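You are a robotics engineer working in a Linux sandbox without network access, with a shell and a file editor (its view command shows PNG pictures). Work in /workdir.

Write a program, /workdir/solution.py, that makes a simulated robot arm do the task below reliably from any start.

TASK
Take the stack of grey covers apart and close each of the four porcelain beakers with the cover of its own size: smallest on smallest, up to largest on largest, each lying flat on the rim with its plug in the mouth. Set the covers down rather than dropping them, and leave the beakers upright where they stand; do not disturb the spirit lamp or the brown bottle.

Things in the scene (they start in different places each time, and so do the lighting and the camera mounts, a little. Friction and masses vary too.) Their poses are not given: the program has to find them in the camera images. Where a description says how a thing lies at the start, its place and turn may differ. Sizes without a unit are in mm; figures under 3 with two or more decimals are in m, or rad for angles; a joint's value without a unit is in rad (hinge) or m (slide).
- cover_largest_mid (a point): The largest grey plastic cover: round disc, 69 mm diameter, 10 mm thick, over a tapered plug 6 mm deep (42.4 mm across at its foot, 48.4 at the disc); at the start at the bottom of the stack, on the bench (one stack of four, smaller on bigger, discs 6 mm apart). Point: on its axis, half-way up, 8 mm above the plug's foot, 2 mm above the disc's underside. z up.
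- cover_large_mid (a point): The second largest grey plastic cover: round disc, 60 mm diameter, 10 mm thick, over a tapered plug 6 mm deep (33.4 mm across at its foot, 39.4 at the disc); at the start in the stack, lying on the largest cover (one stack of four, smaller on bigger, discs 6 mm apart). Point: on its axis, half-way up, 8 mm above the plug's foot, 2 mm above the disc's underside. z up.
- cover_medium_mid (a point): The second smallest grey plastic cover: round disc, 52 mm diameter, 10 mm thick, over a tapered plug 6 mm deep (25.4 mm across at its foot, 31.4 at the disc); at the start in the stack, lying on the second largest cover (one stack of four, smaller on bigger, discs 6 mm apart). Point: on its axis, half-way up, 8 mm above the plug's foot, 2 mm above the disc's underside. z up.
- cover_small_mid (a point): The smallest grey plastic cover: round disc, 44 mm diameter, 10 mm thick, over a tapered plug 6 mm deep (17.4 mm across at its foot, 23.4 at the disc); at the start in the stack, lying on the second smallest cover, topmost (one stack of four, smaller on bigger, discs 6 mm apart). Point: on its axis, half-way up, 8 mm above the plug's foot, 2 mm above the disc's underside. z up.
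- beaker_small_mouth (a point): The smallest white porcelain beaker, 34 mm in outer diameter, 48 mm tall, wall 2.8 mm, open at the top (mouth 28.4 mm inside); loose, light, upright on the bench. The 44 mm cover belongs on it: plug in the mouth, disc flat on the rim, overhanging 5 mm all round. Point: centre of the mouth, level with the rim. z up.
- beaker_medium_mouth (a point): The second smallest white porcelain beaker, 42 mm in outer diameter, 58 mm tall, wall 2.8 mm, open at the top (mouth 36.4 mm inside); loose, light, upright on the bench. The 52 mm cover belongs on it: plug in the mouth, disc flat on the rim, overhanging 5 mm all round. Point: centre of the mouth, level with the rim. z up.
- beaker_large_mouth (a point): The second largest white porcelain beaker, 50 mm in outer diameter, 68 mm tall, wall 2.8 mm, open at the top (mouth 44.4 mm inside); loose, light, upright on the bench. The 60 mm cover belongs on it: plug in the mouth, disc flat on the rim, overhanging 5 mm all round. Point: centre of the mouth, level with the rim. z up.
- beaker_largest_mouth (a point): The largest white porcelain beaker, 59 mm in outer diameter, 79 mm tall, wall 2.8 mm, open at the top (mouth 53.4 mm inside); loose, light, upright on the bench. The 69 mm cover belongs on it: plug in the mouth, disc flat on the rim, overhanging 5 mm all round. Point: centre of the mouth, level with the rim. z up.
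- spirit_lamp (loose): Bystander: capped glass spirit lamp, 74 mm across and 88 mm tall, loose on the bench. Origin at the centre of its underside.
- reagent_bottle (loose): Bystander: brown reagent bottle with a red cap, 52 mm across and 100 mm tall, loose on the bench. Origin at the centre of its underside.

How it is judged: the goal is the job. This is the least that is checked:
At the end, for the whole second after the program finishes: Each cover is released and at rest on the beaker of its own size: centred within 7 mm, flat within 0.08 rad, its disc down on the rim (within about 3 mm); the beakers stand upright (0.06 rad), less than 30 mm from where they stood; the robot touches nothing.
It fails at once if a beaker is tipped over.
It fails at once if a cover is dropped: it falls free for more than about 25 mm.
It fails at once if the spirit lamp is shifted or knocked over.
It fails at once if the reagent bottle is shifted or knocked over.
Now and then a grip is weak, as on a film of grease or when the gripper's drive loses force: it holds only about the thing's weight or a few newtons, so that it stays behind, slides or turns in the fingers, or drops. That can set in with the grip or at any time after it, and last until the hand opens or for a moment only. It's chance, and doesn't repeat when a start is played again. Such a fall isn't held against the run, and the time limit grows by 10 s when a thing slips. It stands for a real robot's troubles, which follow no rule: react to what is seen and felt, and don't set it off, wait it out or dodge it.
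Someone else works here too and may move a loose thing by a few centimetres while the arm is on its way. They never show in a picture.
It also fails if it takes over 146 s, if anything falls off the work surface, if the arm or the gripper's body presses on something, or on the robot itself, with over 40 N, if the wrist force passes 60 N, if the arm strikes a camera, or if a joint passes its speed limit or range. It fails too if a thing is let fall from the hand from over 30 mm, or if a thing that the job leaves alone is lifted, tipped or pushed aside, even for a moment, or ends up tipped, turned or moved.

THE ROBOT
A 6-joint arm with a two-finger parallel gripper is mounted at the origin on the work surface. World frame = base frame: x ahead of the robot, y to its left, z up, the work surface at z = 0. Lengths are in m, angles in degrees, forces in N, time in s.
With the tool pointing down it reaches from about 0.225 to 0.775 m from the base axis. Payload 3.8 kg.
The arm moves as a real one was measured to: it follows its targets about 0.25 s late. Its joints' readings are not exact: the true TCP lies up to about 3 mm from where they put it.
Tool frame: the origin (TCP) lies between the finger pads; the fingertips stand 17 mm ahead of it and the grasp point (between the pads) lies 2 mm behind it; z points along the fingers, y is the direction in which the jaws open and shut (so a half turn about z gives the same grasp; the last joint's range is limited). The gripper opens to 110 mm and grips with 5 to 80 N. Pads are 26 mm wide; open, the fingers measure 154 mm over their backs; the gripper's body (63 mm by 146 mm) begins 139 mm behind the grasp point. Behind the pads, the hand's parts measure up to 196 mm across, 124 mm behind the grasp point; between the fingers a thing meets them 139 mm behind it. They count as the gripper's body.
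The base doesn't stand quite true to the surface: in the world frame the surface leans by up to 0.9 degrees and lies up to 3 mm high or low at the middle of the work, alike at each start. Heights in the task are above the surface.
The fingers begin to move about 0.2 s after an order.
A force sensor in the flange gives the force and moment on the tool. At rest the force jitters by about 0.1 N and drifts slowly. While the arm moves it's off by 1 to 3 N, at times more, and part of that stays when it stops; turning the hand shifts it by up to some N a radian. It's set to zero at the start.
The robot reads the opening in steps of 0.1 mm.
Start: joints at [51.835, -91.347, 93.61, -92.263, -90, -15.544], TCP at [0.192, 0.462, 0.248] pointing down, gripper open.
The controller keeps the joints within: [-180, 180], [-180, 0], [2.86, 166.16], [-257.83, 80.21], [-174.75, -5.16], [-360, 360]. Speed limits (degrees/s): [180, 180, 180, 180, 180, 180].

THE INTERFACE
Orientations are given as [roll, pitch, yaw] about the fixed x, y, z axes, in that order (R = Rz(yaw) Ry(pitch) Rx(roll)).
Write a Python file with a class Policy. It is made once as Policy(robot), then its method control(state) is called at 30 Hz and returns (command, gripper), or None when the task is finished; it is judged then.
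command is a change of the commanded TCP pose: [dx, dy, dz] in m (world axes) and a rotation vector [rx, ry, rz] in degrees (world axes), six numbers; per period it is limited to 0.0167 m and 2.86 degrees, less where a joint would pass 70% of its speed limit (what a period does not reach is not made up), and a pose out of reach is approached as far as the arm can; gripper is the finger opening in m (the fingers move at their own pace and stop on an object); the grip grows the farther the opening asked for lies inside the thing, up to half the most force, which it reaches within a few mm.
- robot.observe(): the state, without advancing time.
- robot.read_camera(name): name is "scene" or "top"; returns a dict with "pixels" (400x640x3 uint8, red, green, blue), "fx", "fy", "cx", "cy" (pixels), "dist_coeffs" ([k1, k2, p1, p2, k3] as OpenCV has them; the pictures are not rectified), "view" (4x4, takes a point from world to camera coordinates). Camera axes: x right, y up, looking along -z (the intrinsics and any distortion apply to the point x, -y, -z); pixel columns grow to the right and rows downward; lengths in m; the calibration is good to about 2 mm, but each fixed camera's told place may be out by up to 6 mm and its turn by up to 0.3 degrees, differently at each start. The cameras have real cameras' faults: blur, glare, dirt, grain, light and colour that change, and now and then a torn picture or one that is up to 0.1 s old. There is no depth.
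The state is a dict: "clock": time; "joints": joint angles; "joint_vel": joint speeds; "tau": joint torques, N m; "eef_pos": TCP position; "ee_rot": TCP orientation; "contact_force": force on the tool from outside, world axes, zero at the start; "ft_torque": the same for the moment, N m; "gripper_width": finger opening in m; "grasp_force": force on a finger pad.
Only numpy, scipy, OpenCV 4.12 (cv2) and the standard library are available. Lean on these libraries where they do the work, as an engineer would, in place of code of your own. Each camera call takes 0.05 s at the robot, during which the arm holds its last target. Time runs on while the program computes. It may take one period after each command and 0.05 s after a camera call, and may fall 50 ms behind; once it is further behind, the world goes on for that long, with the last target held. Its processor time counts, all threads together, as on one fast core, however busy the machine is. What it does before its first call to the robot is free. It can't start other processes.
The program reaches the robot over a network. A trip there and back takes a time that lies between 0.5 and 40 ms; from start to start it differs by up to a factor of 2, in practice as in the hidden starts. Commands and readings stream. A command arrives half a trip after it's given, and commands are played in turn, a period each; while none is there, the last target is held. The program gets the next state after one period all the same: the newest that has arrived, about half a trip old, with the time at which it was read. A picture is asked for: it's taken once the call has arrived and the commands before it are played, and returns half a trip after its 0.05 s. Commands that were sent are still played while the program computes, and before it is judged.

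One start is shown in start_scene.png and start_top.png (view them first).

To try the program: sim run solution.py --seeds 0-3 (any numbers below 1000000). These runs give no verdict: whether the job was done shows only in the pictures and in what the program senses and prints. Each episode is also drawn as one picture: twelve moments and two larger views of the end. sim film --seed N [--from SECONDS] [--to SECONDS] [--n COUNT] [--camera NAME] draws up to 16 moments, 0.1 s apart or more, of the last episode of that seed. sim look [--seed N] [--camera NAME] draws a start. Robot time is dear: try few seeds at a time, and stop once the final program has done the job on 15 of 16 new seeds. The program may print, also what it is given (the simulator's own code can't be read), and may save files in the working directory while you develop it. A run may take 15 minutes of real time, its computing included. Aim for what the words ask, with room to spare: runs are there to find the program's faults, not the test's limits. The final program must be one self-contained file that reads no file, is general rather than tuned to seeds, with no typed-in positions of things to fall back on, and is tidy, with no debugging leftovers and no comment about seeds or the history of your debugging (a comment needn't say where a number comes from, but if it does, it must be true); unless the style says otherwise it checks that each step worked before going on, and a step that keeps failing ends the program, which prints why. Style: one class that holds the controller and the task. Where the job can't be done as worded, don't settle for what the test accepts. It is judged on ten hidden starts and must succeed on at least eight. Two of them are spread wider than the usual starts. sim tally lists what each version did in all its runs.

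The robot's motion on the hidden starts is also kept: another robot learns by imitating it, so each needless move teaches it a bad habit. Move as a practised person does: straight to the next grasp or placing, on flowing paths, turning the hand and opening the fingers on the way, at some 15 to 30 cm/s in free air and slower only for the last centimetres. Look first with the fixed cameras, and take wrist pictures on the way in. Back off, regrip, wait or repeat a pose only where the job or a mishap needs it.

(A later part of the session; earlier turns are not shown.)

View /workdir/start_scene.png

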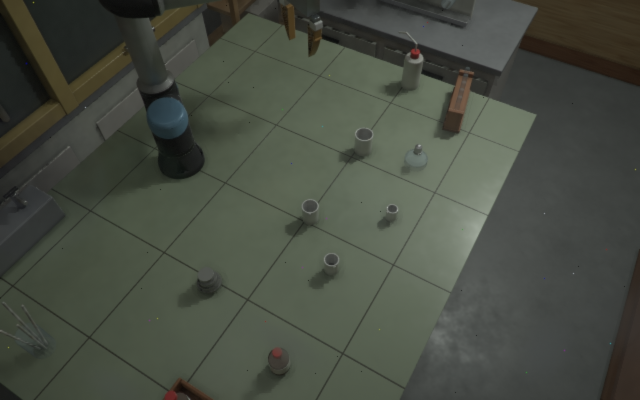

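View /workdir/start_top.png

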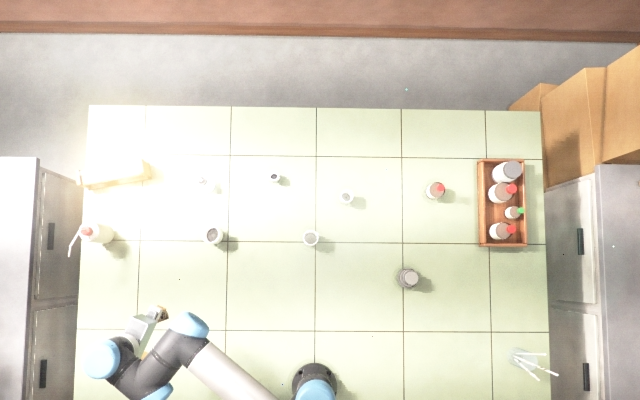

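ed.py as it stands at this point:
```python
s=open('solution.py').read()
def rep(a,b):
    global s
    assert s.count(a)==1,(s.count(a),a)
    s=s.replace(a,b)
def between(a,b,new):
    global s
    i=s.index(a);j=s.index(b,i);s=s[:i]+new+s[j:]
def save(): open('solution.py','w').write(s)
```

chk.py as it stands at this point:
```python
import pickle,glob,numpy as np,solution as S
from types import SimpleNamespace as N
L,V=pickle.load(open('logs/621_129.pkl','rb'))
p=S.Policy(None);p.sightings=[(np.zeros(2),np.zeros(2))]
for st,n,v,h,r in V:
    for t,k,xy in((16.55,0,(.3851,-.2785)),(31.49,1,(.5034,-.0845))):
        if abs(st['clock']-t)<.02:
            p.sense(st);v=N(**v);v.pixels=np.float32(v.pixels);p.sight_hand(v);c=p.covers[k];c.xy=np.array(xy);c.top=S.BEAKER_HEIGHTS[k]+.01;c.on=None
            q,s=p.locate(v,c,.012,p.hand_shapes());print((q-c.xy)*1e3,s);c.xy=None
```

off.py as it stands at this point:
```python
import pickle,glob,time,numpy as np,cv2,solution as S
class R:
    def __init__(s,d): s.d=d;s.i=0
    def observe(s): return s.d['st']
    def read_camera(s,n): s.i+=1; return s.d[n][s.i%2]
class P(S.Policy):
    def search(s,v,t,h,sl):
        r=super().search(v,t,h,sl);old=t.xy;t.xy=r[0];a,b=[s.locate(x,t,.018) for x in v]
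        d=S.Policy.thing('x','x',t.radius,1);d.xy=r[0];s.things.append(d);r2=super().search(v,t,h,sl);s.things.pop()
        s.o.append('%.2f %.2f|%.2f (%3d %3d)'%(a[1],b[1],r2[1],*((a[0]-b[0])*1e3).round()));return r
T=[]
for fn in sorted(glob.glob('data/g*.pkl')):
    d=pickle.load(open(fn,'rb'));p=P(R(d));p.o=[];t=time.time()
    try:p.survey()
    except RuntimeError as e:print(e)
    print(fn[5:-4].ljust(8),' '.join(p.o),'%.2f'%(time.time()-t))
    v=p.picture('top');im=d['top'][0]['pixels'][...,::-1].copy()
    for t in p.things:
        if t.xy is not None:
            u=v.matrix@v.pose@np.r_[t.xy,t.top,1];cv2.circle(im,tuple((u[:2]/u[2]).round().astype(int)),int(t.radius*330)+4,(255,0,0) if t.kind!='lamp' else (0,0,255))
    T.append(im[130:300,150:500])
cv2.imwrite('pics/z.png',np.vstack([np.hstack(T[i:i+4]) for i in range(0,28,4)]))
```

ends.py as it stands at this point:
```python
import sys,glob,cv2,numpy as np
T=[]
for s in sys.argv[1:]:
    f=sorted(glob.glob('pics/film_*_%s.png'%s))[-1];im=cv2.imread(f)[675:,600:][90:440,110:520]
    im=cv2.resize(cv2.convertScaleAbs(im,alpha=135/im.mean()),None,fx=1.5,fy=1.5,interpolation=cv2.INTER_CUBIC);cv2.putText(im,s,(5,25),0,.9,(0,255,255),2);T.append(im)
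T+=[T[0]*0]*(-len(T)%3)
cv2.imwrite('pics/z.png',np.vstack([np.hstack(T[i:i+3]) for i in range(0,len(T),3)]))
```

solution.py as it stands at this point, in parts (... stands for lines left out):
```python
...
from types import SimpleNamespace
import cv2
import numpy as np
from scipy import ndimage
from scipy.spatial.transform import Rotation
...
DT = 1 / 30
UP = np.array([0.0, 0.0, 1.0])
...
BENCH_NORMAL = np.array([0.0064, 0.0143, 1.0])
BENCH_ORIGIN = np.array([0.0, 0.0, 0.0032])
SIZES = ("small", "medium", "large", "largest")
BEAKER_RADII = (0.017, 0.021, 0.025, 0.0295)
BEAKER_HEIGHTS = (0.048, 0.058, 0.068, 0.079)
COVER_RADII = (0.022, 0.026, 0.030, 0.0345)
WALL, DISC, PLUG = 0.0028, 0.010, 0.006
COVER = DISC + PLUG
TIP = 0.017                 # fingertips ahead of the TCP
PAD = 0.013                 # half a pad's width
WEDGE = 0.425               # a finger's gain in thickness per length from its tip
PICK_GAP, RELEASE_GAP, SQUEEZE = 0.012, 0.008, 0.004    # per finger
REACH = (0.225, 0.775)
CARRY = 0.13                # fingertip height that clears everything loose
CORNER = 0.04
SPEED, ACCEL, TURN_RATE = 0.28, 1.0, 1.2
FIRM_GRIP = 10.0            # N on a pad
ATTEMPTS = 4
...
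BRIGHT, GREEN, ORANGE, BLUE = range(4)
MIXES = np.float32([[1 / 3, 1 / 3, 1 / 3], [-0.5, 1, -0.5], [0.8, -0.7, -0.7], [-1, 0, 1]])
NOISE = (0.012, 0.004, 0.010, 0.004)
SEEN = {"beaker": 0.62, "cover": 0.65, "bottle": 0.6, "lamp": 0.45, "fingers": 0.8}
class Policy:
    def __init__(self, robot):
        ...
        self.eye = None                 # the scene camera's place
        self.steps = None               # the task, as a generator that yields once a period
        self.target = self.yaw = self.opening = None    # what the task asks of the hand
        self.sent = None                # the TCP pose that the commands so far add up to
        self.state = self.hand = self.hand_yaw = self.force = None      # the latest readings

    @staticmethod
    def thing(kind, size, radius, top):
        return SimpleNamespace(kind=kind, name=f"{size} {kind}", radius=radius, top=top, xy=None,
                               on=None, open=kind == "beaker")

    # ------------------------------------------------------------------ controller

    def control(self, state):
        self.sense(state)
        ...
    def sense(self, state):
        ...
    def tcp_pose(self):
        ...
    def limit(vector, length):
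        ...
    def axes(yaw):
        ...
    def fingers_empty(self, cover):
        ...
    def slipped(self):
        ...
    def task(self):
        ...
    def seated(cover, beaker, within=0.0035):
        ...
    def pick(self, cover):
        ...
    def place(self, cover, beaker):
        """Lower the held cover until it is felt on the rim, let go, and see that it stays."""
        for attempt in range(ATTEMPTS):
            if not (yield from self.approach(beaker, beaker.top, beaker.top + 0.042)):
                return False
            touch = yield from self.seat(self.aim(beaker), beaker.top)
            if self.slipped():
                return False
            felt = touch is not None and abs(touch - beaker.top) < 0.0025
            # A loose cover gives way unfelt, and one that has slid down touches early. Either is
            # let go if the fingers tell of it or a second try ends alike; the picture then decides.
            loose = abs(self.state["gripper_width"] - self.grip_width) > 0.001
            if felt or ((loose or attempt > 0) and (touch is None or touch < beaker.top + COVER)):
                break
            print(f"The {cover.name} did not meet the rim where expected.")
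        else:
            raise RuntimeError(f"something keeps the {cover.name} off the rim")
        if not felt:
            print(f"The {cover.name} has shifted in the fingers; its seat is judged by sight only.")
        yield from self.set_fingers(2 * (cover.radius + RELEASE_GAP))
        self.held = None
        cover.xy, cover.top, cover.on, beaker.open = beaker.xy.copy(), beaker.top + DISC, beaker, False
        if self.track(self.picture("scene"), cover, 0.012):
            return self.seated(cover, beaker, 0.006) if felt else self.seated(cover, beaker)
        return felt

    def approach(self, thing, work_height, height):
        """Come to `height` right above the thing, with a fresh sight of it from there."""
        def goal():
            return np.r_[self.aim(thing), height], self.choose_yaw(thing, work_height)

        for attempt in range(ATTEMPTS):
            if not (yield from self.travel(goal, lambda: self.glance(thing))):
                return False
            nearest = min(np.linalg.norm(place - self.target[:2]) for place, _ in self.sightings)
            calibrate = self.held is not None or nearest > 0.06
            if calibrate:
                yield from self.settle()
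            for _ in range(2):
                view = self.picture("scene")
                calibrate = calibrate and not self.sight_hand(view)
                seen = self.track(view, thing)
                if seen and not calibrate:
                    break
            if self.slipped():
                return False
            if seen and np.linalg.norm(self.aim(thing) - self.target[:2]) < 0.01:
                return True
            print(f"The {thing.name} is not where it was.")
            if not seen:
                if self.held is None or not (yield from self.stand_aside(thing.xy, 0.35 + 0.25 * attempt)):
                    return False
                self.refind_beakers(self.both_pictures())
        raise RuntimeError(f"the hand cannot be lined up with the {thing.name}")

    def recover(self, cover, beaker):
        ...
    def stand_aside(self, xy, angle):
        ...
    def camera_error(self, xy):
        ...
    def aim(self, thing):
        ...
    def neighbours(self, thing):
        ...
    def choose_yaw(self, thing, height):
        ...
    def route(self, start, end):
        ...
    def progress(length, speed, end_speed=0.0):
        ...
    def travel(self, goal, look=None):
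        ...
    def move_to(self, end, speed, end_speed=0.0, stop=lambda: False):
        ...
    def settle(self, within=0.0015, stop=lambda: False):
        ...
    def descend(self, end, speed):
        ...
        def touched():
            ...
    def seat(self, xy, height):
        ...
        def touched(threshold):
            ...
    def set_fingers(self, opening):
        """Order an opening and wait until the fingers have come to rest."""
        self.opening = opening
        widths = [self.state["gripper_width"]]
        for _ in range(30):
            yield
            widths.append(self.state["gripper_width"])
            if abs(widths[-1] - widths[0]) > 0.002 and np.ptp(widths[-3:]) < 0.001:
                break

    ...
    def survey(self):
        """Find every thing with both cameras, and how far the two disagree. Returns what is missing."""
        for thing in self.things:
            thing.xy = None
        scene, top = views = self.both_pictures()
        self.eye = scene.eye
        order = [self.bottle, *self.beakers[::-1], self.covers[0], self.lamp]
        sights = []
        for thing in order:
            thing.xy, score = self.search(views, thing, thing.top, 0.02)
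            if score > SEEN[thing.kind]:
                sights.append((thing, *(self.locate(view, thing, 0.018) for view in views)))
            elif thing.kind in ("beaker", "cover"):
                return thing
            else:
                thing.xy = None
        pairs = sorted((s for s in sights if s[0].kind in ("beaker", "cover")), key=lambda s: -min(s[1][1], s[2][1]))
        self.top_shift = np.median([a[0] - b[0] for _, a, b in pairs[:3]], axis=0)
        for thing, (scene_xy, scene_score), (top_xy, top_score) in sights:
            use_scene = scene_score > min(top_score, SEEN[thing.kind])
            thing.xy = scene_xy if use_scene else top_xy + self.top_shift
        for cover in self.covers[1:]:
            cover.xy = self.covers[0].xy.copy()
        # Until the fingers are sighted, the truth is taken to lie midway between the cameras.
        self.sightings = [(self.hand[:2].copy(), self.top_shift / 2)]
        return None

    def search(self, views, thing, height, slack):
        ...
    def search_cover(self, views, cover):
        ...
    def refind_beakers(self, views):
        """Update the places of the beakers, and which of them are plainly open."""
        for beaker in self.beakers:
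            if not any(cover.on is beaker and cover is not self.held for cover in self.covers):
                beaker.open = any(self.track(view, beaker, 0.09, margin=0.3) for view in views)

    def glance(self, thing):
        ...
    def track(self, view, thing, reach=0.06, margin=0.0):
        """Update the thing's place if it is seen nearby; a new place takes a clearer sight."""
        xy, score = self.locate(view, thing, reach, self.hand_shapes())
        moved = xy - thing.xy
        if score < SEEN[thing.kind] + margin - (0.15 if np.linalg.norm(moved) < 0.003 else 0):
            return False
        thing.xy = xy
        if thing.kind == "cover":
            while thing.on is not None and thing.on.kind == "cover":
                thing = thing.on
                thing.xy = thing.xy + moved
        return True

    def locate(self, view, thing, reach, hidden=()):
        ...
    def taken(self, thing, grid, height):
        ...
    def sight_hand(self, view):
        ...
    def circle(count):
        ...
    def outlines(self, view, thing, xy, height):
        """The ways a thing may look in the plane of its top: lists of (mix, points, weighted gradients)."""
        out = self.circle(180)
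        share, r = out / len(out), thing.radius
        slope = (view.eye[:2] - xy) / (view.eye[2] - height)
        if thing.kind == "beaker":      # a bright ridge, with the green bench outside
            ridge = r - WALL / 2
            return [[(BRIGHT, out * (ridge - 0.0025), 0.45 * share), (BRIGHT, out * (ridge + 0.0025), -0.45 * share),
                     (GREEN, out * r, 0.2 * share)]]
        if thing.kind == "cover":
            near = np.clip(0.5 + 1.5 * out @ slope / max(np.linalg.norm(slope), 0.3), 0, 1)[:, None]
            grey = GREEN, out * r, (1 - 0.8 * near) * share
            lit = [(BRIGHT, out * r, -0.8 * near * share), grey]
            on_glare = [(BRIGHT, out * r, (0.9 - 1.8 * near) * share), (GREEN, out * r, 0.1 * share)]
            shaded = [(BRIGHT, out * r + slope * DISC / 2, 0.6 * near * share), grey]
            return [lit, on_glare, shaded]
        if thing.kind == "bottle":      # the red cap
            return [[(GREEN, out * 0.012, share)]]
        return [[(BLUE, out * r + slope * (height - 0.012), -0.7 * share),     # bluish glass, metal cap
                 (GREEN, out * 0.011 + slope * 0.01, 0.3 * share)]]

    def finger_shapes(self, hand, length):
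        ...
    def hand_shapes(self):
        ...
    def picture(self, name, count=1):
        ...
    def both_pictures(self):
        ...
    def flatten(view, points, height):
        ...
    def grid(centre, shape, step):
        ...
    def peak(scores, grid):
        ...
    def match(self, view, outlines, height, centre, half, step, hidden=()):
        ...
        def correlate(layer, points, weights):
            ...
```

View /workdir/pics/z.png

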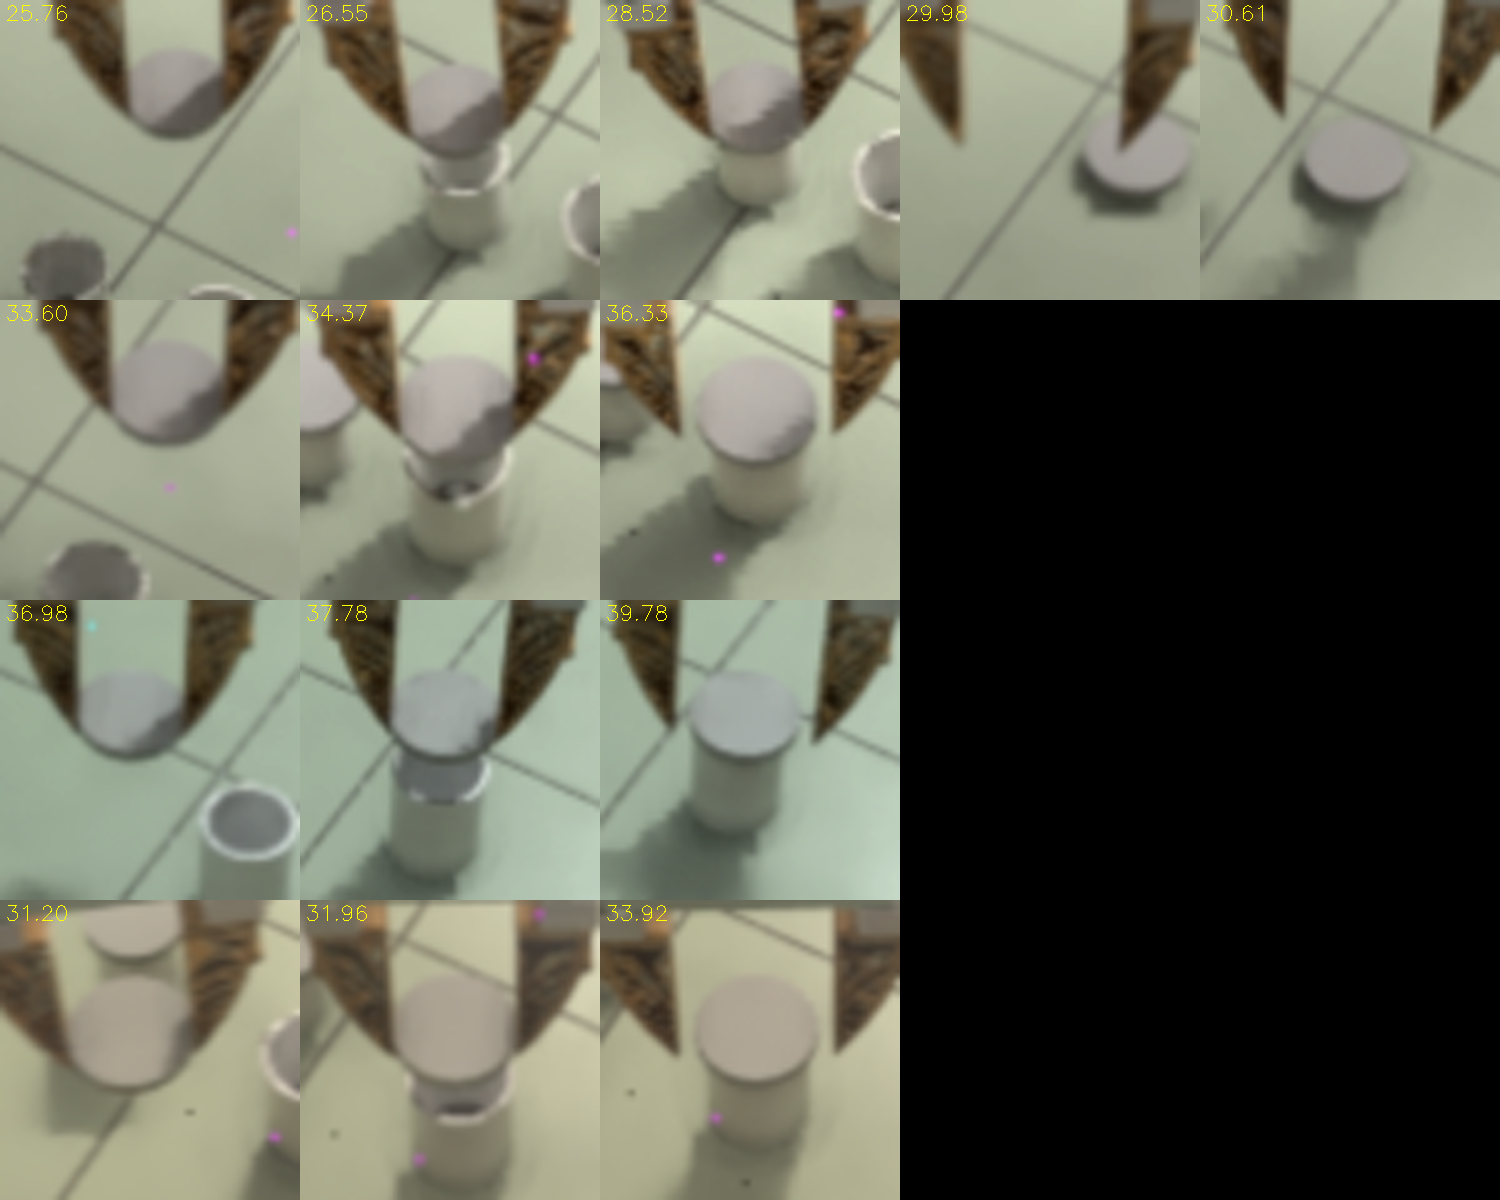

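```bash
cd /workdir; cp solution.py v9.py; python3 - <<'E'
from ed import *
between('            return [[(BRIGHT, out * (ridge','        if thing.kind == "cover":\n            near','''            lit = [(BRIGHT, out * (ridge - 0.0025), 0.45 * share), (BRIGHT, out * (ridge + 0.0025), -0.45 * share),
                   (GREEN, out * r, 0.2 * share)]
            shaded = [(BRIGHT, out * (r - WALL), 0.4 * share), (GREEN, out * ridge, 0.5 * share)]
            return [lit] if self.held is None else [lit, shaded]
''')
rep('# a bright ridge, with the green bench outside','# a bright ridge or, in the shade of the loaded hand, a grey mouth')
rep('''on=None, open=kind == "beaker")''','''clarity=0.0, on=None, open=kind == "beaker")''')
rep('''        thing.xy = xy
        if thing.kind == "cover":
''','''        # A shaded or half-hidden rim only confirms the place that a clearer sight has given.
        if thing.kind == "beaker" and np.linalg.norm(moved) < 0.008 and score < min(thing.clarity, 1.2):
            return True
        thing.xy, thing.clarity = xy, score
        if thing.kind == "cover":
''')
rep('''            thing.xy = scene_xy if use_scene else top_xy + self.top_shift
''','''            thing.xy, thing.clarity = scene_xy if use_scene else top_xy + self.top_shift, scene_score
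''')
rep('''                beaker.open = any(self.track(view, beaker, 0.09, margin=0.3) for view in views)
''','''                beaker.clarity = 0.0
                beaker.open = any(self.track(view, beaker, 0.09, margin=0.3) for view in views)
''')
rep('self.search(views, thing, thing.top, 0.02)','self.search(views, thing, thing.top, 0.026)')
rep('self.locate(view, thing, 0.018)','self.locate(view, thing, 0.022)')
rep('''        for _ in range(30):
            yield
            widths.append(self.state["gripper_width"])
            if abs(widths[-1] - widths[0]) > 0.002 and''','''        direction = np.sign(opening - widths[0])
        for _ in range(30):
            yield
            widths.append(self.state["gripper_width"])
            if direction * (widths[-1] - widths[0]) > 0.004 and''')
rep('''        for attempt in range(ATTEMPTS):
            if not (yield from self.travel(goal''','''        checked = False
        for attempt in range(ATTEMPTS):
            if not (yield from self.travel(goal''')
rep('if seen and np.linalg.norm(self.aim','if (seen or checked) and np.linalg.norm(self.aim')
rep('''                self.refind_beakers(self.both_pictures())
''','''                self.refind_beakers(self.both_pictures())
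                checked = thing.open
''')
rep('''            print(f"The {thing.name} is not where it was.")''','''            print(f"The {thing.name} {'has moved' if seen else 'is out of sight'}.")''')
save()
E
cat > chk.py <<'E'
import pickle,glob,re,numpy as np,solution as S,v9
from types import SimpleNamespace as N
for f in sorted(glob.glob('logs/*.pkl')):
  L,V=pickle.load(open(f,'rb'));txt=open(f[:-3]+'txt').readline()
  P=[np.array(x.split(),float)/1e3 for x in re.findall(r'\[(.*?)\]',txt)][1:5]
  for st,n,v,h,r in V:
    if not r or n!='scene':continue
    k=S.COVER_RADII.index(r);o=[]
    for M in(v9,S):
        p=M.Policy(None);p.sightings=[(np.zeros(2),np.zeros(2))];p.sense(st);w=N(**v);w.pixels=np.float32(w.pixels);p.held=p.covers[k];p.sight_hand(w)
        for b,q in zip(p.beakers,P):b.xy=q
        q,s=p.locate(w,p.beakers[k],.06,p.hand_shapes());o.append('%.2f (%5.1f %5.1f)'%(s,*((q-P[k])*1e3)))
        p.beakers[k].xy=P[k]+[.1,.1];o[-1]+=' decoy %.2f'%p.locate(w,p.beakers[k],.05,p.hand_shapes())[1]
    print(f[5:-4],'%5.2f'%st['clock'],k,'   '.join(o))
E
python3 chk.py; python3 off.py | cut -c1-9,35-157
```

```text
423_220  8.36 0 0.84 (  0.3  -0.3) decoy 0.18   0.84 (  0.1  -0.3) decoy 0.19
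423_220  9.22 0 1.45 (  0.4  -0.4) decoy 0.19   1.45 (  0.4  -0.4) decoy 0.21
423_220 16.52 1 1.24 (  0.5   0.2) decoy 0.05   1.24 (  0.5   0.2) decoy 0.05
423_220 17.36 1 1.24 (  0.4  -0.5) decoy 0.05   1.24 (  0.4  -0.5) decoy 0.07
423_220 26.05 2 0.83 (  0.3  -0.5) decoy 0.16   0.83 (  0.2  -0.5) decoy 0.20
423_220 26.85 2 1.28 (  1.2   0.4) decoy 0.16   1.28 (  1.2   0.4) decoy 0.20
423_220 36.98 3 1.37 ( -0.1  -0.0) decoy 0.20   1.37 ( -0.1  -0.0) decoy 0.20
423_220 37.78 3 0.59 (  0.2   1.7) decoy 0.21   0.65 (  0.7  -2.2) decoy 0.21
432_-243  7.49 0 1.11 ( -0.0   0.0) decoy 0.27   1.11 ( -0.0   0.0) decoy 0.39
432_-243  8.36 0 1.36 (  0.0   0.2) decoy 0.26   1.36 (  0.0   0.2) decoy 0.39
432_-243 16.45 1 0.89 ( -0.4   0.2) decoy 0.14   0.89 ( -0.4   0.2) decoy 0.14
432_-243 17.28 1 1.06 ( -0.2   0.0) decoy 0.16   1.06 ( -0.2   0.0) decoy 0.19
432_-243 24.51 2 1.29 (  0.1   0.2) decoy 0.15   1.29 (  0.1   0.2) decoy 0.19
432_-243 25.31 2 1.20 (  0.2   0.4) decoy 0.15   1.20 (  0.2   0.4) decoy 0.19
432_-243 31.20 3 1.35 (  0.1   0.1) decoy 0.09   1.35 (  0.1   0.1) decoy 0.10
432_-243 31.96 3 0.88 ( -0.3  -0.9) decoy 0.13   0.88 ( -0.3  -0.9) decoy 0.13
528_260  8.28 0 1.35 (  0.2   0.1) decoy 0.19   1.35 (  0.2   0.1) decoy 0.22
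528_260  9.11 0 1.39 (  0.1  -0.0) decoy 0.23   1.39 (  0.1  -0.0) decoy 0.23
528_260 16.80 1 0.92 (  0.4   0.2) decoy 0.51   0.92 (  0.4   0.2) decoy 0.51
528_260 17.60 1 1.24 (  0.5   0.1) decoy 0.50   1.24 (  0.5   0.1) decoy 0.50
528_260 25.76 2 0.38 ( -1.7  -4.4) decoy 0.16   0.68 (  0.9   0.7) decoy 0.16
528_260 26.55 2 0.92 (  1.6   1.3) decoy 0.16   0.92 (  1.6   1.3) decoy 0.16
528_260 33.60 3 0.55 (  0.4   1.5) decoy 0.25   0.74 (  0.2   0.2) decoy 0.26
528_260 34.37 3 0.68 ( -0.5  -4.8) decoy 0.20   0.74 ( -0.3  -3.9) decoy 0.24
674_-75  7.56 0 1.44 (  0.1   0.0) decoy 0.18   1.44 (  0.1   0.0) decoy 0.25
674_-75  8.43 0 1.35 (  0.4   0.5) decoy 0.17   1.35 (  0.4   0.5) decoy 0.25
674_-75 16.18 1 0.48 ( -0.5   0.4) decoy 0.14   0.48 ( -0.5   0.4) decoy 0.23
674_-75 16.98 1 1.02 ( -0.4   0.9) decoy 0.15   1.02 ( -0.4   0.9) decoy 0.21
674_-75 23.66 2 0.47 (  1.1   0.7) decoy 0.17   0.47 (  1.1   0.7) decoy 0.17
674_-75 24.46 2 1.12 (  0.2  -1.0) decoy 0.26   1.12 (  0.2  -1.0) decoy 0.26
674_-75 30.07 3 1.17 ( -0.4  -0.2) decoy 0.34   1.17 ( -0.4  -0.2) decoy 0.43
674_-75 30.84 3 1.22 (  0.4  -0.3) decoy 0.13   1.22 (  0.4  -0.3) decoy 0.13
g00      1.44 1.28|0.42 ( -1   3) 1.50 1.24|0.44 (  0   3) 1.27 1.27|0.59 ( -1   2) 1.36 1.37|0.37 (  0   3) 1.22 1.20|0.45 (  0   3
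g01      1.30 1.38|0.44 (  7 -10) 1.30 1.37|0.39 (  7 -11) 1.30 1.45|0.58 (  7 -10) 1.26 1.42|0.66 (  7 -10) 1.24 1.12|0.54 (  7  -9
g02      1.36 1.24|0.36 (-12   4) 1.06 1.16|0.34 (-13   8) 1.00 1.25|0.66 (-11   6) 1.40 1.16|0.37 (-10   2) 1.27 1.12|0.47 (-11   2
g03      1.53 1.27|0.39 ( -8   6) 1.46 1.39|0.39 ( -9   7) 1.49 1.33|0.48 ( -9   6) 1.41 1.41|0.78 ( -9   6) 1.15 1.19|0.54 (-11   8
g04      1.22 1.42|0.40 ( -5   6) 1.32 1.47|0.43 ( -3   5) 1.43 1.35|0.59 (  0   4) 1.38 1.43|0.43 ( -4   4) 1.25 1.19|0.53 ( -2   2
g05      1.48 1.34|0.38 (  0  -3) 1.22 1.36|0.41 ( -4  -3) 1.46 1.34|0.62 ( -1  -4) 1.42 1.35|0.41 ( -1  -4) 1.10 1.18|0.51 ( -3  -3
g06      1.47 1.19|0.37 ( -5   5) 1.43 1.29|0.37 ( -3   5) 1.16 1.34|0.56 ( -2   6) 1.12 1.32|0.40 ( -2   7) 1.15 1.24|0.49 ( -4   5
g07      1.33 1.34|0.39 (  2   6) 1.17 1.31|0.41 (  3   5) 1.17 1.34|0.48 (  2   5) 1.31 1.25|0.41 (  2   5) 1.03 1.07|0.51 (  1   6
g104371  1.26 1.39|0.44 (  9  -5) 1.47 1.28|0.39 (  9  -3) 1.23 1.40|0.60 (  9  -7) 1.53 1.20|0.42 ( 10  -3) 1.19 1.06|0.44 (  9  -4
g158985  1.53 1.15|0.37 (  6   3) 1.22 1.14|0.39 (  4   7) 1.50 1.25|0.61 (  6   5) 1.46 1.26|0.69 (  4   6) 1.26 0.97|0.41 (  4   5
g180672  1.43 1.50|0.32 (  7   2) 1.43 1.27|0.46 (  6   2) 1.52 1.22|0.60 (  5   3) 1.22 1.40|0.43 (  8   2) 1.30 1.18|0.49 (  5   4
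g223823  1.50 1.36|0.42 ( -1   2) 1.30 1.37|0.45 ( -1   5) 1.45 1.27|0.59 ( -1   2) 1.33 1.45|0.36 ( -1   4) 1.24 1.12|0.52 ( -2   3
g267720  1.54 1.22|0.39 (  0   7) 1.52 1.30|0.36 (  0   6) 1.30 1.45|0.52 ( -1   8) 1.25 1.37|0.39 ( -2   8) 1.14 1.19|0.51 ( -3   7
g312648  1.37 1.39|0.37 (-11  -2) 1.42 1.36|0.43 (-11  -4) 1.27 1.41|0.57 (-11  -1) 1.51 1.24|0.71 (-12  -5) 1.24 1.18|0.43 (-13  -3
g326559  1.38 1.22|0.38 (  6 -10) 1.37 1.23|0.41 (  5 -11) 1.48 1.29|0.63 (  5  -8) 1.21 1.31|0.71 (  6 -11) 1.26 1.16|0.52 (  7  -8
g357758  1.49 1.24|0.41 (  0   7) 1.45 1.09|0.36 (  1   8) 1.48 1.26|0.60 (  1   7) 1.15 1.39|0.41 (  0   7) 0.97 1.17|0.49 (  1   6
g391201  1.25 1.43|0.44 ( -7  -1) 1.11 1.40|0.42 ( -8   0) 1.46 1.27|0.59 ( -7  -4) 1.13 1.41|0.38 ( -8  -2) 1.21 1.15|0.45 ( -7  -3
g394082  1.44 1.39|0.37 (  6   3) 1.53 1.33|0.38 (  8   3) 1.26 1.40|0.65 (  3   3) 1.38 1.45|0.37 (  6   3) 1.32 1.15|0.44 (  9   3
g431427  1.32 0.70|0.38 (  8   0) 1.39 0.93|0.41 (  6  -1) 1.49 1.02|0.51 (  6  -1) 1.48 1.03|0.38 (  6  -2) 1.21 0.97|0.44 (  6  -1
g486322  1.41 1.25|0.38 (  5  -4) 1.39 1.39|0.38 (  8  -5) 0.89 1.29|0.66 (  9  -3) 1.42 1.41|0.41 (  6  -5) 1.30 1.09|0.49 (  4  -4
g489562  1.47 1.41|0.38 (  2  -2) 1.36 1.39|0.42 (  3  -2) 1.46 1.38|0.57 (  2  -2) 1.22 1.43|0.37 (  4   0) 1.27 0.88|0.56 (  3  -1
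g494788  1.45 1.44|0.38 ( -6  -4) 1.52 1.41|0.42 ( -6  -3) 1.48 1.43|0.56 ( -5  -3) 1.45 1.28|0.41 ( -6  -2) 1.13 1.09|0.50 ( -6  -4
g523127  1.53 1.28|0.40 (  4 -11) 1.36 1.45|0.36 (  5 -13) 1.52 1.36|0.49 (  4 -12) 1.45 1.36|0.44 (  5 -12) 0.96 1.31|0.52 (  3 -13
g524184  1.48 0.83|0.36 (-10   5) 1.38 0.59|0.41 (-12   7) 1.47 0.90|0.60 (-10   4) 1.19 0.58|0.39 (-11   7) 1.32 1.10|0.46 ( -9   3
g525664  1.39 1.30|0.35 ( 10  -7) 1.27 1.33|0.46 ( 10  -6) 1.48 1.24|0.63 ( 11  -7) 1.05 1.21|0.41 (  9  -7) 1.24 1.20|0.44 ( 10  -7
g557284  1.50 1.01|0.39 (  1  -3) 1.48 1.03|0.36 (  1  -3) 1.48 1.10|0.46 (  2  -3) 1.40 1.26|0.36 (  1  -3) 1.17 0.97|0.37 (  1  -3
g570470  1.34 1.38|0.37 ( -5   5) 1.43 1.26|0.43 ( -4   5) 1.25 0.82|0.51 ( -4   6) 0.60 0.98|0.34 ( -5   6) 1.13 0.86|0.46 ( -4   5
g587642  1.29 1.35|0.35 (  7  10) 1.50 1.33|0.43 (  7  10) 1.41 1.28|0.64 (  8  11) 1.17 1.28|0.63 (  7  11) 1.23 1.21|0.49 (  7  11
```

```bash
cd /workdir; python3 - <<'E'
from ed import *
rep('''        if score < SEEN[thing.kind] + margin - (0.15 if np.linalg.norm(moved) < 0.003 else 0):
''','''        unmoved = np.linalg.norm(moved) < (0.008 if thing.kind == "beaker" else 0.003)
        if score < SEEN[thing.kind] + margin - (0.15 if unmoved else 0):
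''')
rep('and np.linalg.norm(moved) < 0.008 and','and unmoved and')
rep('''    def thing(kind, size, radius, top):
''','''    def thing(kind, size, radius, top):
        """A thing's record: `on` is what it lies on, `clarity` the score of the sight that gave `xy`."""
''')
rep('''        checked = False
''','''        checked = False     # whether a look from aside has vouched for the place
''')
save()
E
sim run solution.py --seeds 109,200-204 | grep -v drawn; sim tally | tail -1
```

```text
seed 109: ran (35.29 s, 0.44 s of it while the program computed)
  peaks (forces smoothed over 0.04 s; joint_speed as a share of its limit): {'wrist_N': 9.39, 'joint_speed': 0.42}
  printed:
    All four beakers are closed.
seed 200: ran (32.27 s, 0.49 s of it while the program computed)
  peaks (forces smoothed over 0.04 s; joint_speed as a share of its limit): {'wrist_N': 8.44, 'joint_speed': 0.38}
  printed:
    All four beakers are closed.
seed 201: ran (37.29 s, 0.47 s of it while the program computed)
  peaks (forces smoothed over 0.04 s; joint_speed as a share of its limit): {'wrist_N': 8.37, 'joint_speed': 0.43}
  printed:
    The small cover slipped from the fingers.
    The small cover slipped from the fingers.
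    All four beakers are closed.
seed 202: ran (38.04 s, 0.51 s of it while the program computed)
  peaks (forces smoothed over 0.04 s; joint_speed as a share of its limit): {'wrist_N': 10.15, 'joint_speed': 0.52}
  printed:
    All four beakers are closed.
seed 203: ran (33.52 s, 0.47 s of it while the program computed)
  peaks (forces smoothed over 0.04 s; joint_speed as a share of its limit): {'wrist_N': 13.42, 'joint_speed': 0.4}
  printed:
    All four beakers are closed.
seed 204: ran (32.41 s, 0.45 s of it while the program computed)
  peaks (forces smoothed over 0.04 s; joint_speed as a share of its limit): {'wrist_N': 11.1, 'joint_speed': 0.47}
  printed:
    All four beakers are closed.
6 run
version 12, solution.py as it stands: 6 runs, on seeds 109,200-204; peak wrist force 13 N, highest fall 0 mm, largest shift of a thing to be left alone 0 mm
```

```bash
cd /workdir; sim run solution.py --seeds 205-210 | grep -v drawn; sim run solution.py --seeds 211-215 | grep -v drawn; sim tally | tail -1; python3 ends.py 200 201 202 203 204 205 206 207 208; cp pics/z.png pics/z2.png; python3 ends.py 209 210 211 212 213 214 215 109
```

View /workdir/pics/z2.png

View /workdir/pics/z.png

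```text
seed 205: ran (33.62 s, 0.45 s of it while the program computed)
  peaks (forces smoothed over 0.04 s; joint_speed as a share of its limit): {'wrist_N': 9.11, 'joint_speed': 0.39}
  printed:
    All four beakers are closed.
seed 206: ran (38.92 s, 0.47 s of it while the program computed)
  peaks (forces smoothed over 0.04 s; joint_speed as a share of its limit): {'wrist_N': 11.98, 'joint_speed': 0.3}
  printed:
    The large cover slipped from the fingers.
    All four beakers are closed.
seed 207: ran (37.25 s, 0.46 s of it while the program computed)
  peaks (forces smoothed over 0.04 s; joint_speed as a share of its limit): {'wrist_N': 12.36, 'joint_speed': 0.53}
  printed:
    All four beakers are closed.
seed 208: ran (35.06 s, 0.51 s of it while the program computed)
  peaks (forces smoothed over 0.04 s; joint_speed as a share of its limit): {'wrist_N': 12.19, 'joint_speed': 0.44}
  printed:
    All four beakers are closed.
seed 209: ran (37.43 s, 0.43 s of it while the program computed)
  peaks (forces smoothed over 0.04 s; joint_speed as a share of its limit): {'wrist_N': 10.66, 'joint_speed': 0.34}
  printed:
    All four beakers are closed.
seed 210: ran (32.33 s, 0.47 s of it while the program computed)
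  peaks (forces smoothed over 0.04 s; joint_speed as a share of its limit): {'wrist_N': 12.02, 'joint_speed': 0.36}
  printed:
    All four beakers are closed.
6 run
seed 211: ran (37.23 s, 0.47 s of it while the program computed)
  peaks (forces smoothed over 0.04 s; joint_speed as a share of its limit): {'wrist_N': 9.94, 'joint_speed': 0.48}
  printed:
    All four beakers are closed.
seed 212: ran (36.8 s, 0.49 s of it while the program computed)
  peaks (forces smoothed over 0.04 s; joint_speed as a share of its limit): {'wrist_N': 8.83, 'joint_speed': 0.44}
  printed:
    All four beakers are closed.
seed 213: ran (35.32 s, 0.48 s of it while the program computed)
  peaks (forces smoothed over 0.04 s; joint_speed as a share of its limit): {'wrist_N': 10.93, 'joint_speed': 0.4}
  printed:
    All four beakers are closed.
seed 214: ran (36.18 s, 0.49 s of it while the program computed)
  peaks (forces smoothed over 0.04 s; joint_speed as a share of its limit): {'wrist_N': 7.72, 'joint_speed': 0.52}
  printed:
    All four beakers are closed.
seed 215: ran (34.01 s, 0.46 s of it while the program computed)
  peaks (forces smoothed over 0.04 s; joint_speed as a share of its limit): {'wrist_N': 10.17, 'joint_speed': 0.4}
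  printed:
    All four beakers are closed.
5 run
version 12, solution.py as it stands: 17 runs, on seeds 109,200-215; peak wrist force 13 N, highest fall 0 mm, largest shift of a thing to be left alone 0 mm
```

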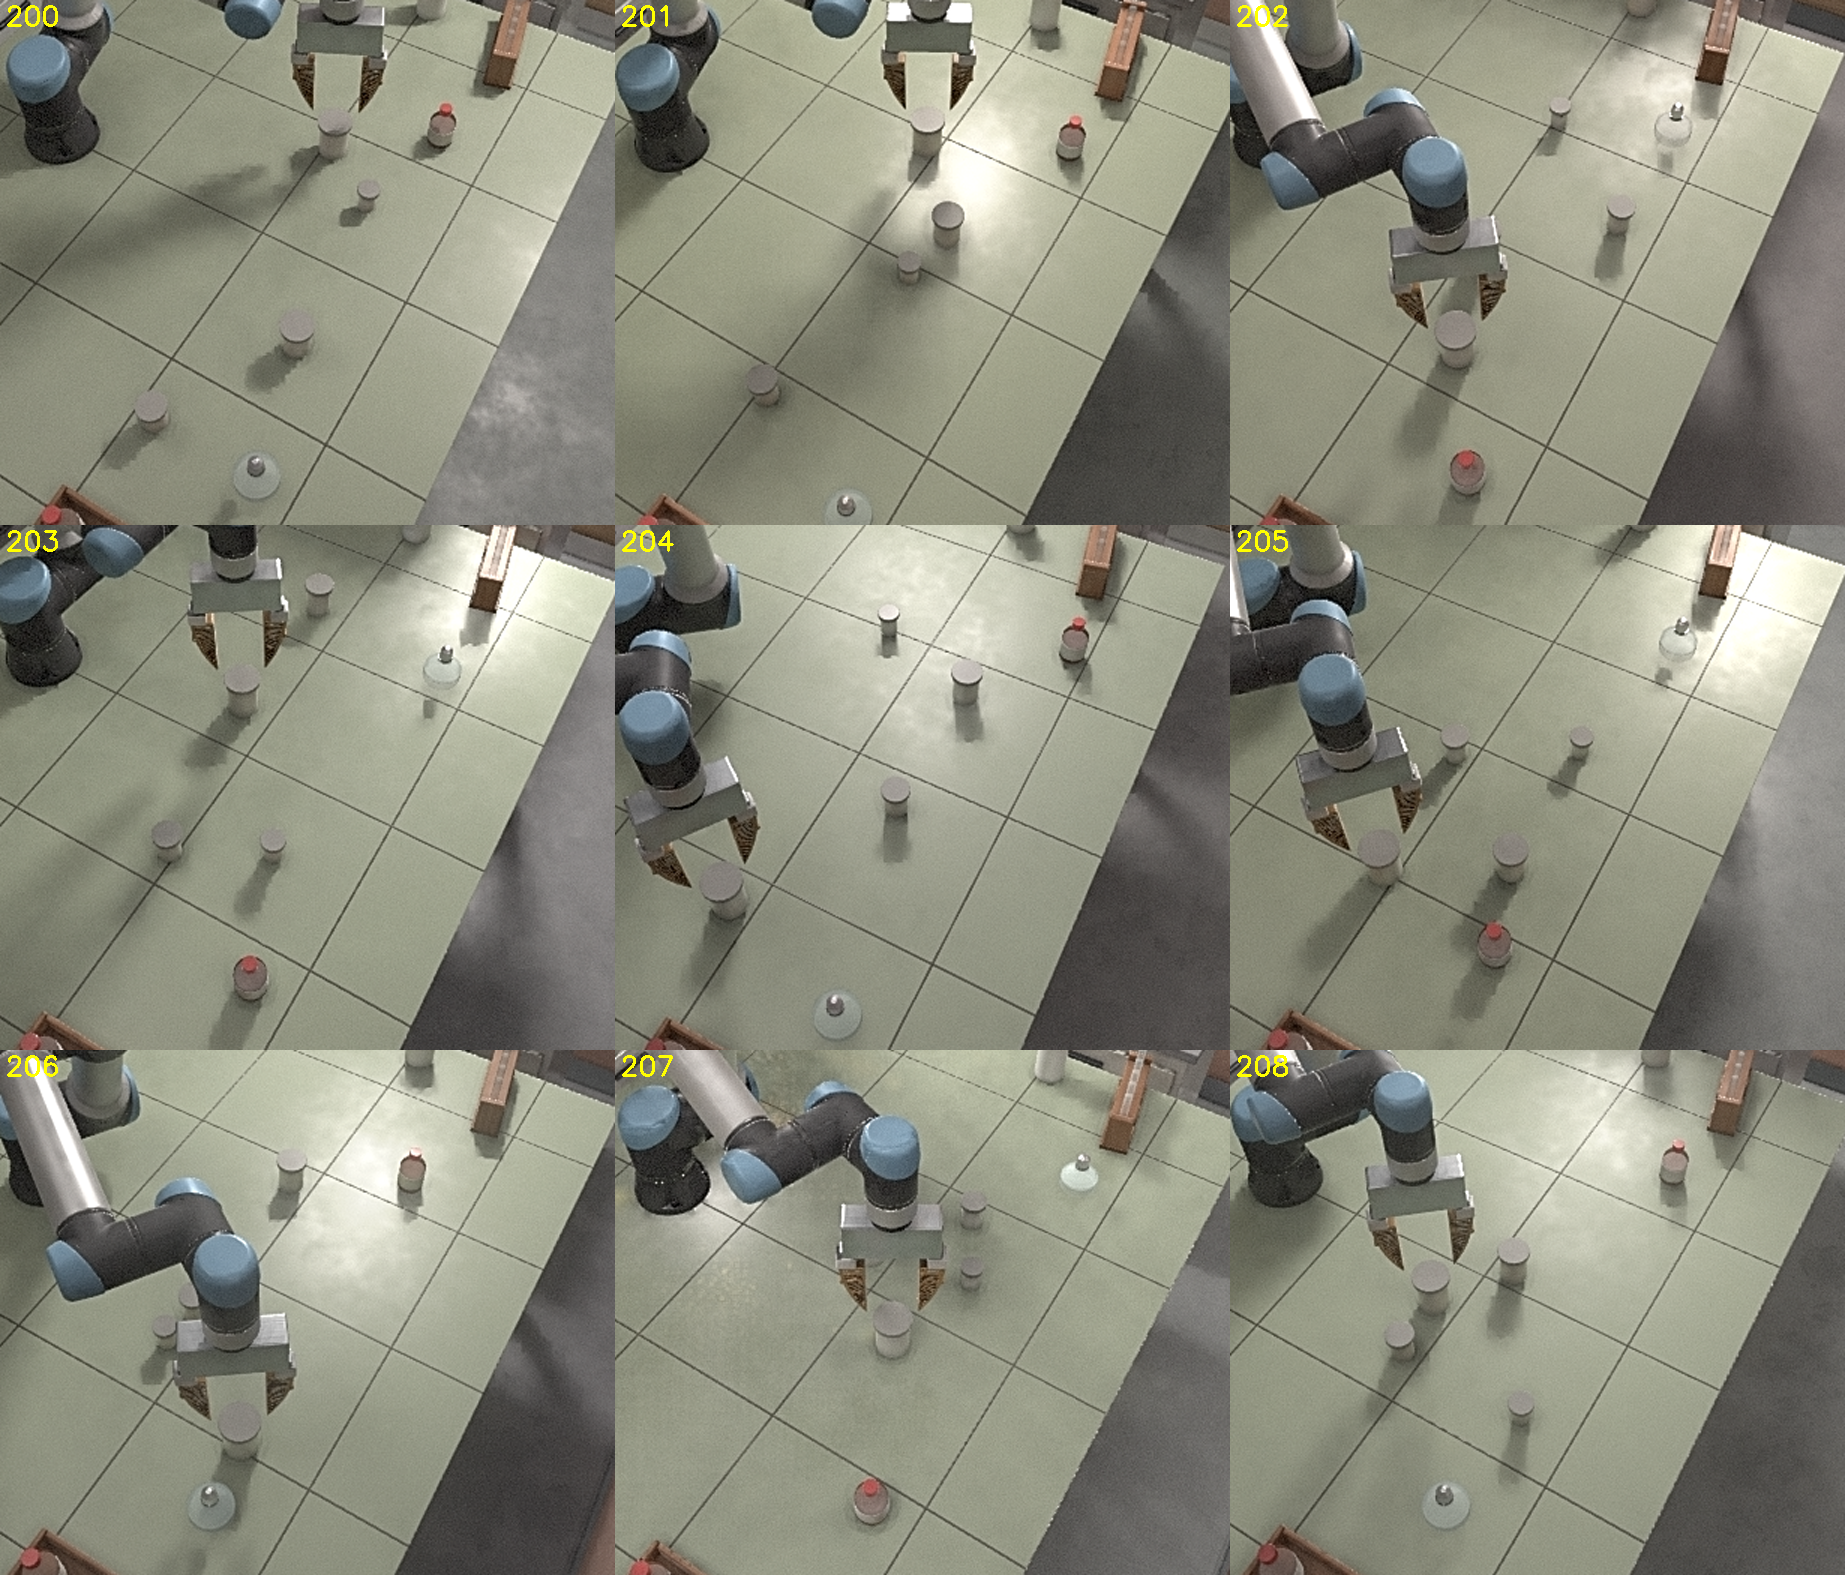

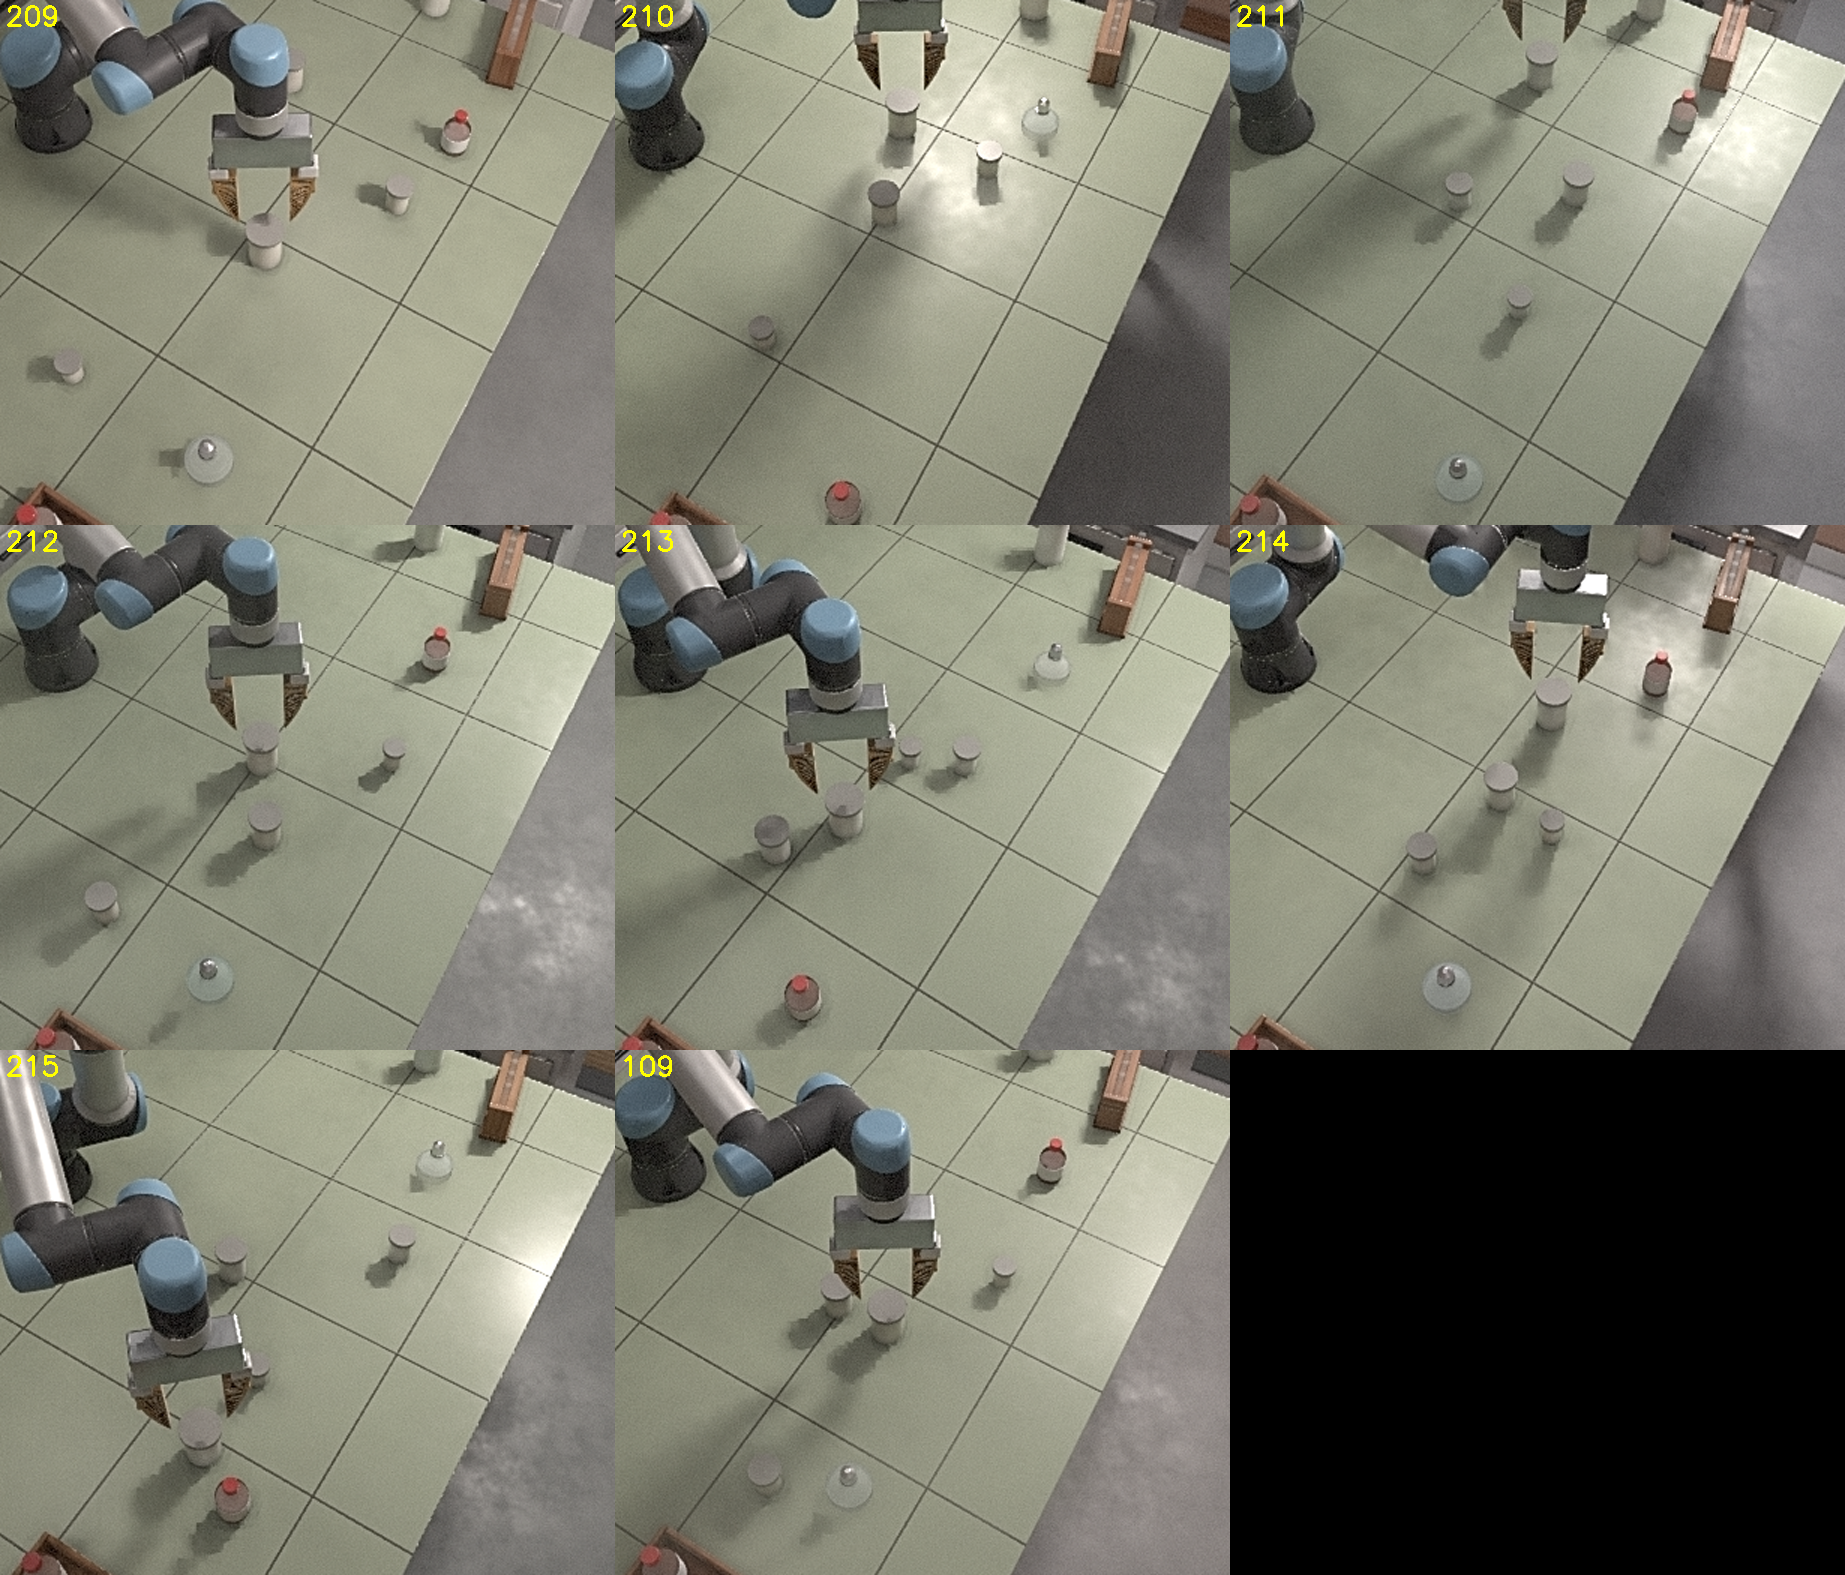

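```bash
cd /workdir; mkdir -p scratch; mv $(ls *.py *.txt | grep -v '^solution.py$') data logs scratch/; grep -n -i -E "seed|debug|pickle|open\(|^class " solution.py; wc -l solution.py; sed -n 1,45p solution.py; sim tally | tail -1
```

```text
54:class Policy:
704 solution.py
"""Unstack four covers and close each beaker with the cover of its size.

Things are found by matching their outlines in pictures that are warped onto a
level plane, where level circles stay circles. Their places are kept as the scene
camera sees them. That camera also sees the fingers, which gives its error against
the arm right where the hand works. Heights and contact are checked by force.

Everything is worked out in the bench's frame. The hand's place is the point midway
between the fingertips. Lengths are in m, angles in rad.
"""
from types import SimpleNamespace

import cv2
import numpy as np
from scipy import ndimage
from scipy.spatial.transform import Rotation

cv2.setNumThreads(1)

DT = 1 / 30
UP = np.array([0.0, 0.0, 1.0])

# The bench's plane in the arm's readings, measured by touching it with the fingertips.
BENCH_NORMAL = np.array([0.0064, 0.0143, 1.0])
BENCH_ORIGIN = np.array([0.0, 0.0, 0.0032])

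SIZES = ("small", "medium", "large", "largest")
BEAKER_RADII = (0.017, 0.021, 0.025, 0.0295)
BEAKER_HEIGHTS = (0.048, 0.058, 0.068, 0.079)
COVER_RADII = (0.022, 0.026, 0.030, 0.0345)
WALL, DISC, PLUG = 0.0028, 0.010, 0.006
COVER = DISC + PLUG

TIP = 0.017                 # fingertips ahead of the TCP
PAD = 0.013                 # half a pad's width
WEDGE = 0.425               # a finger's gain in thickness per length from its tip
PICK_GAP, RELEASE_GAP, SQUEEZE = 0.012, 0.008, 0.004    # per finger

REACH = (0.225, 0.775)
CARRY = 0.13                # fingertip height that clears everything loose
CORNER = 0.04
SPEED, ACCEL, TURN_RATE = 0.28, 1.0, 1.2
FIRM_GRIP = 10.0            # N on a pad
ATTEMPTS = 4

version 12, solution.py as it stands: 17 runs, on seeds 109,200-215; peak wrist force 13 N, highest fall 0 mm, largest shift of a thing to be left alone 0 mm
```

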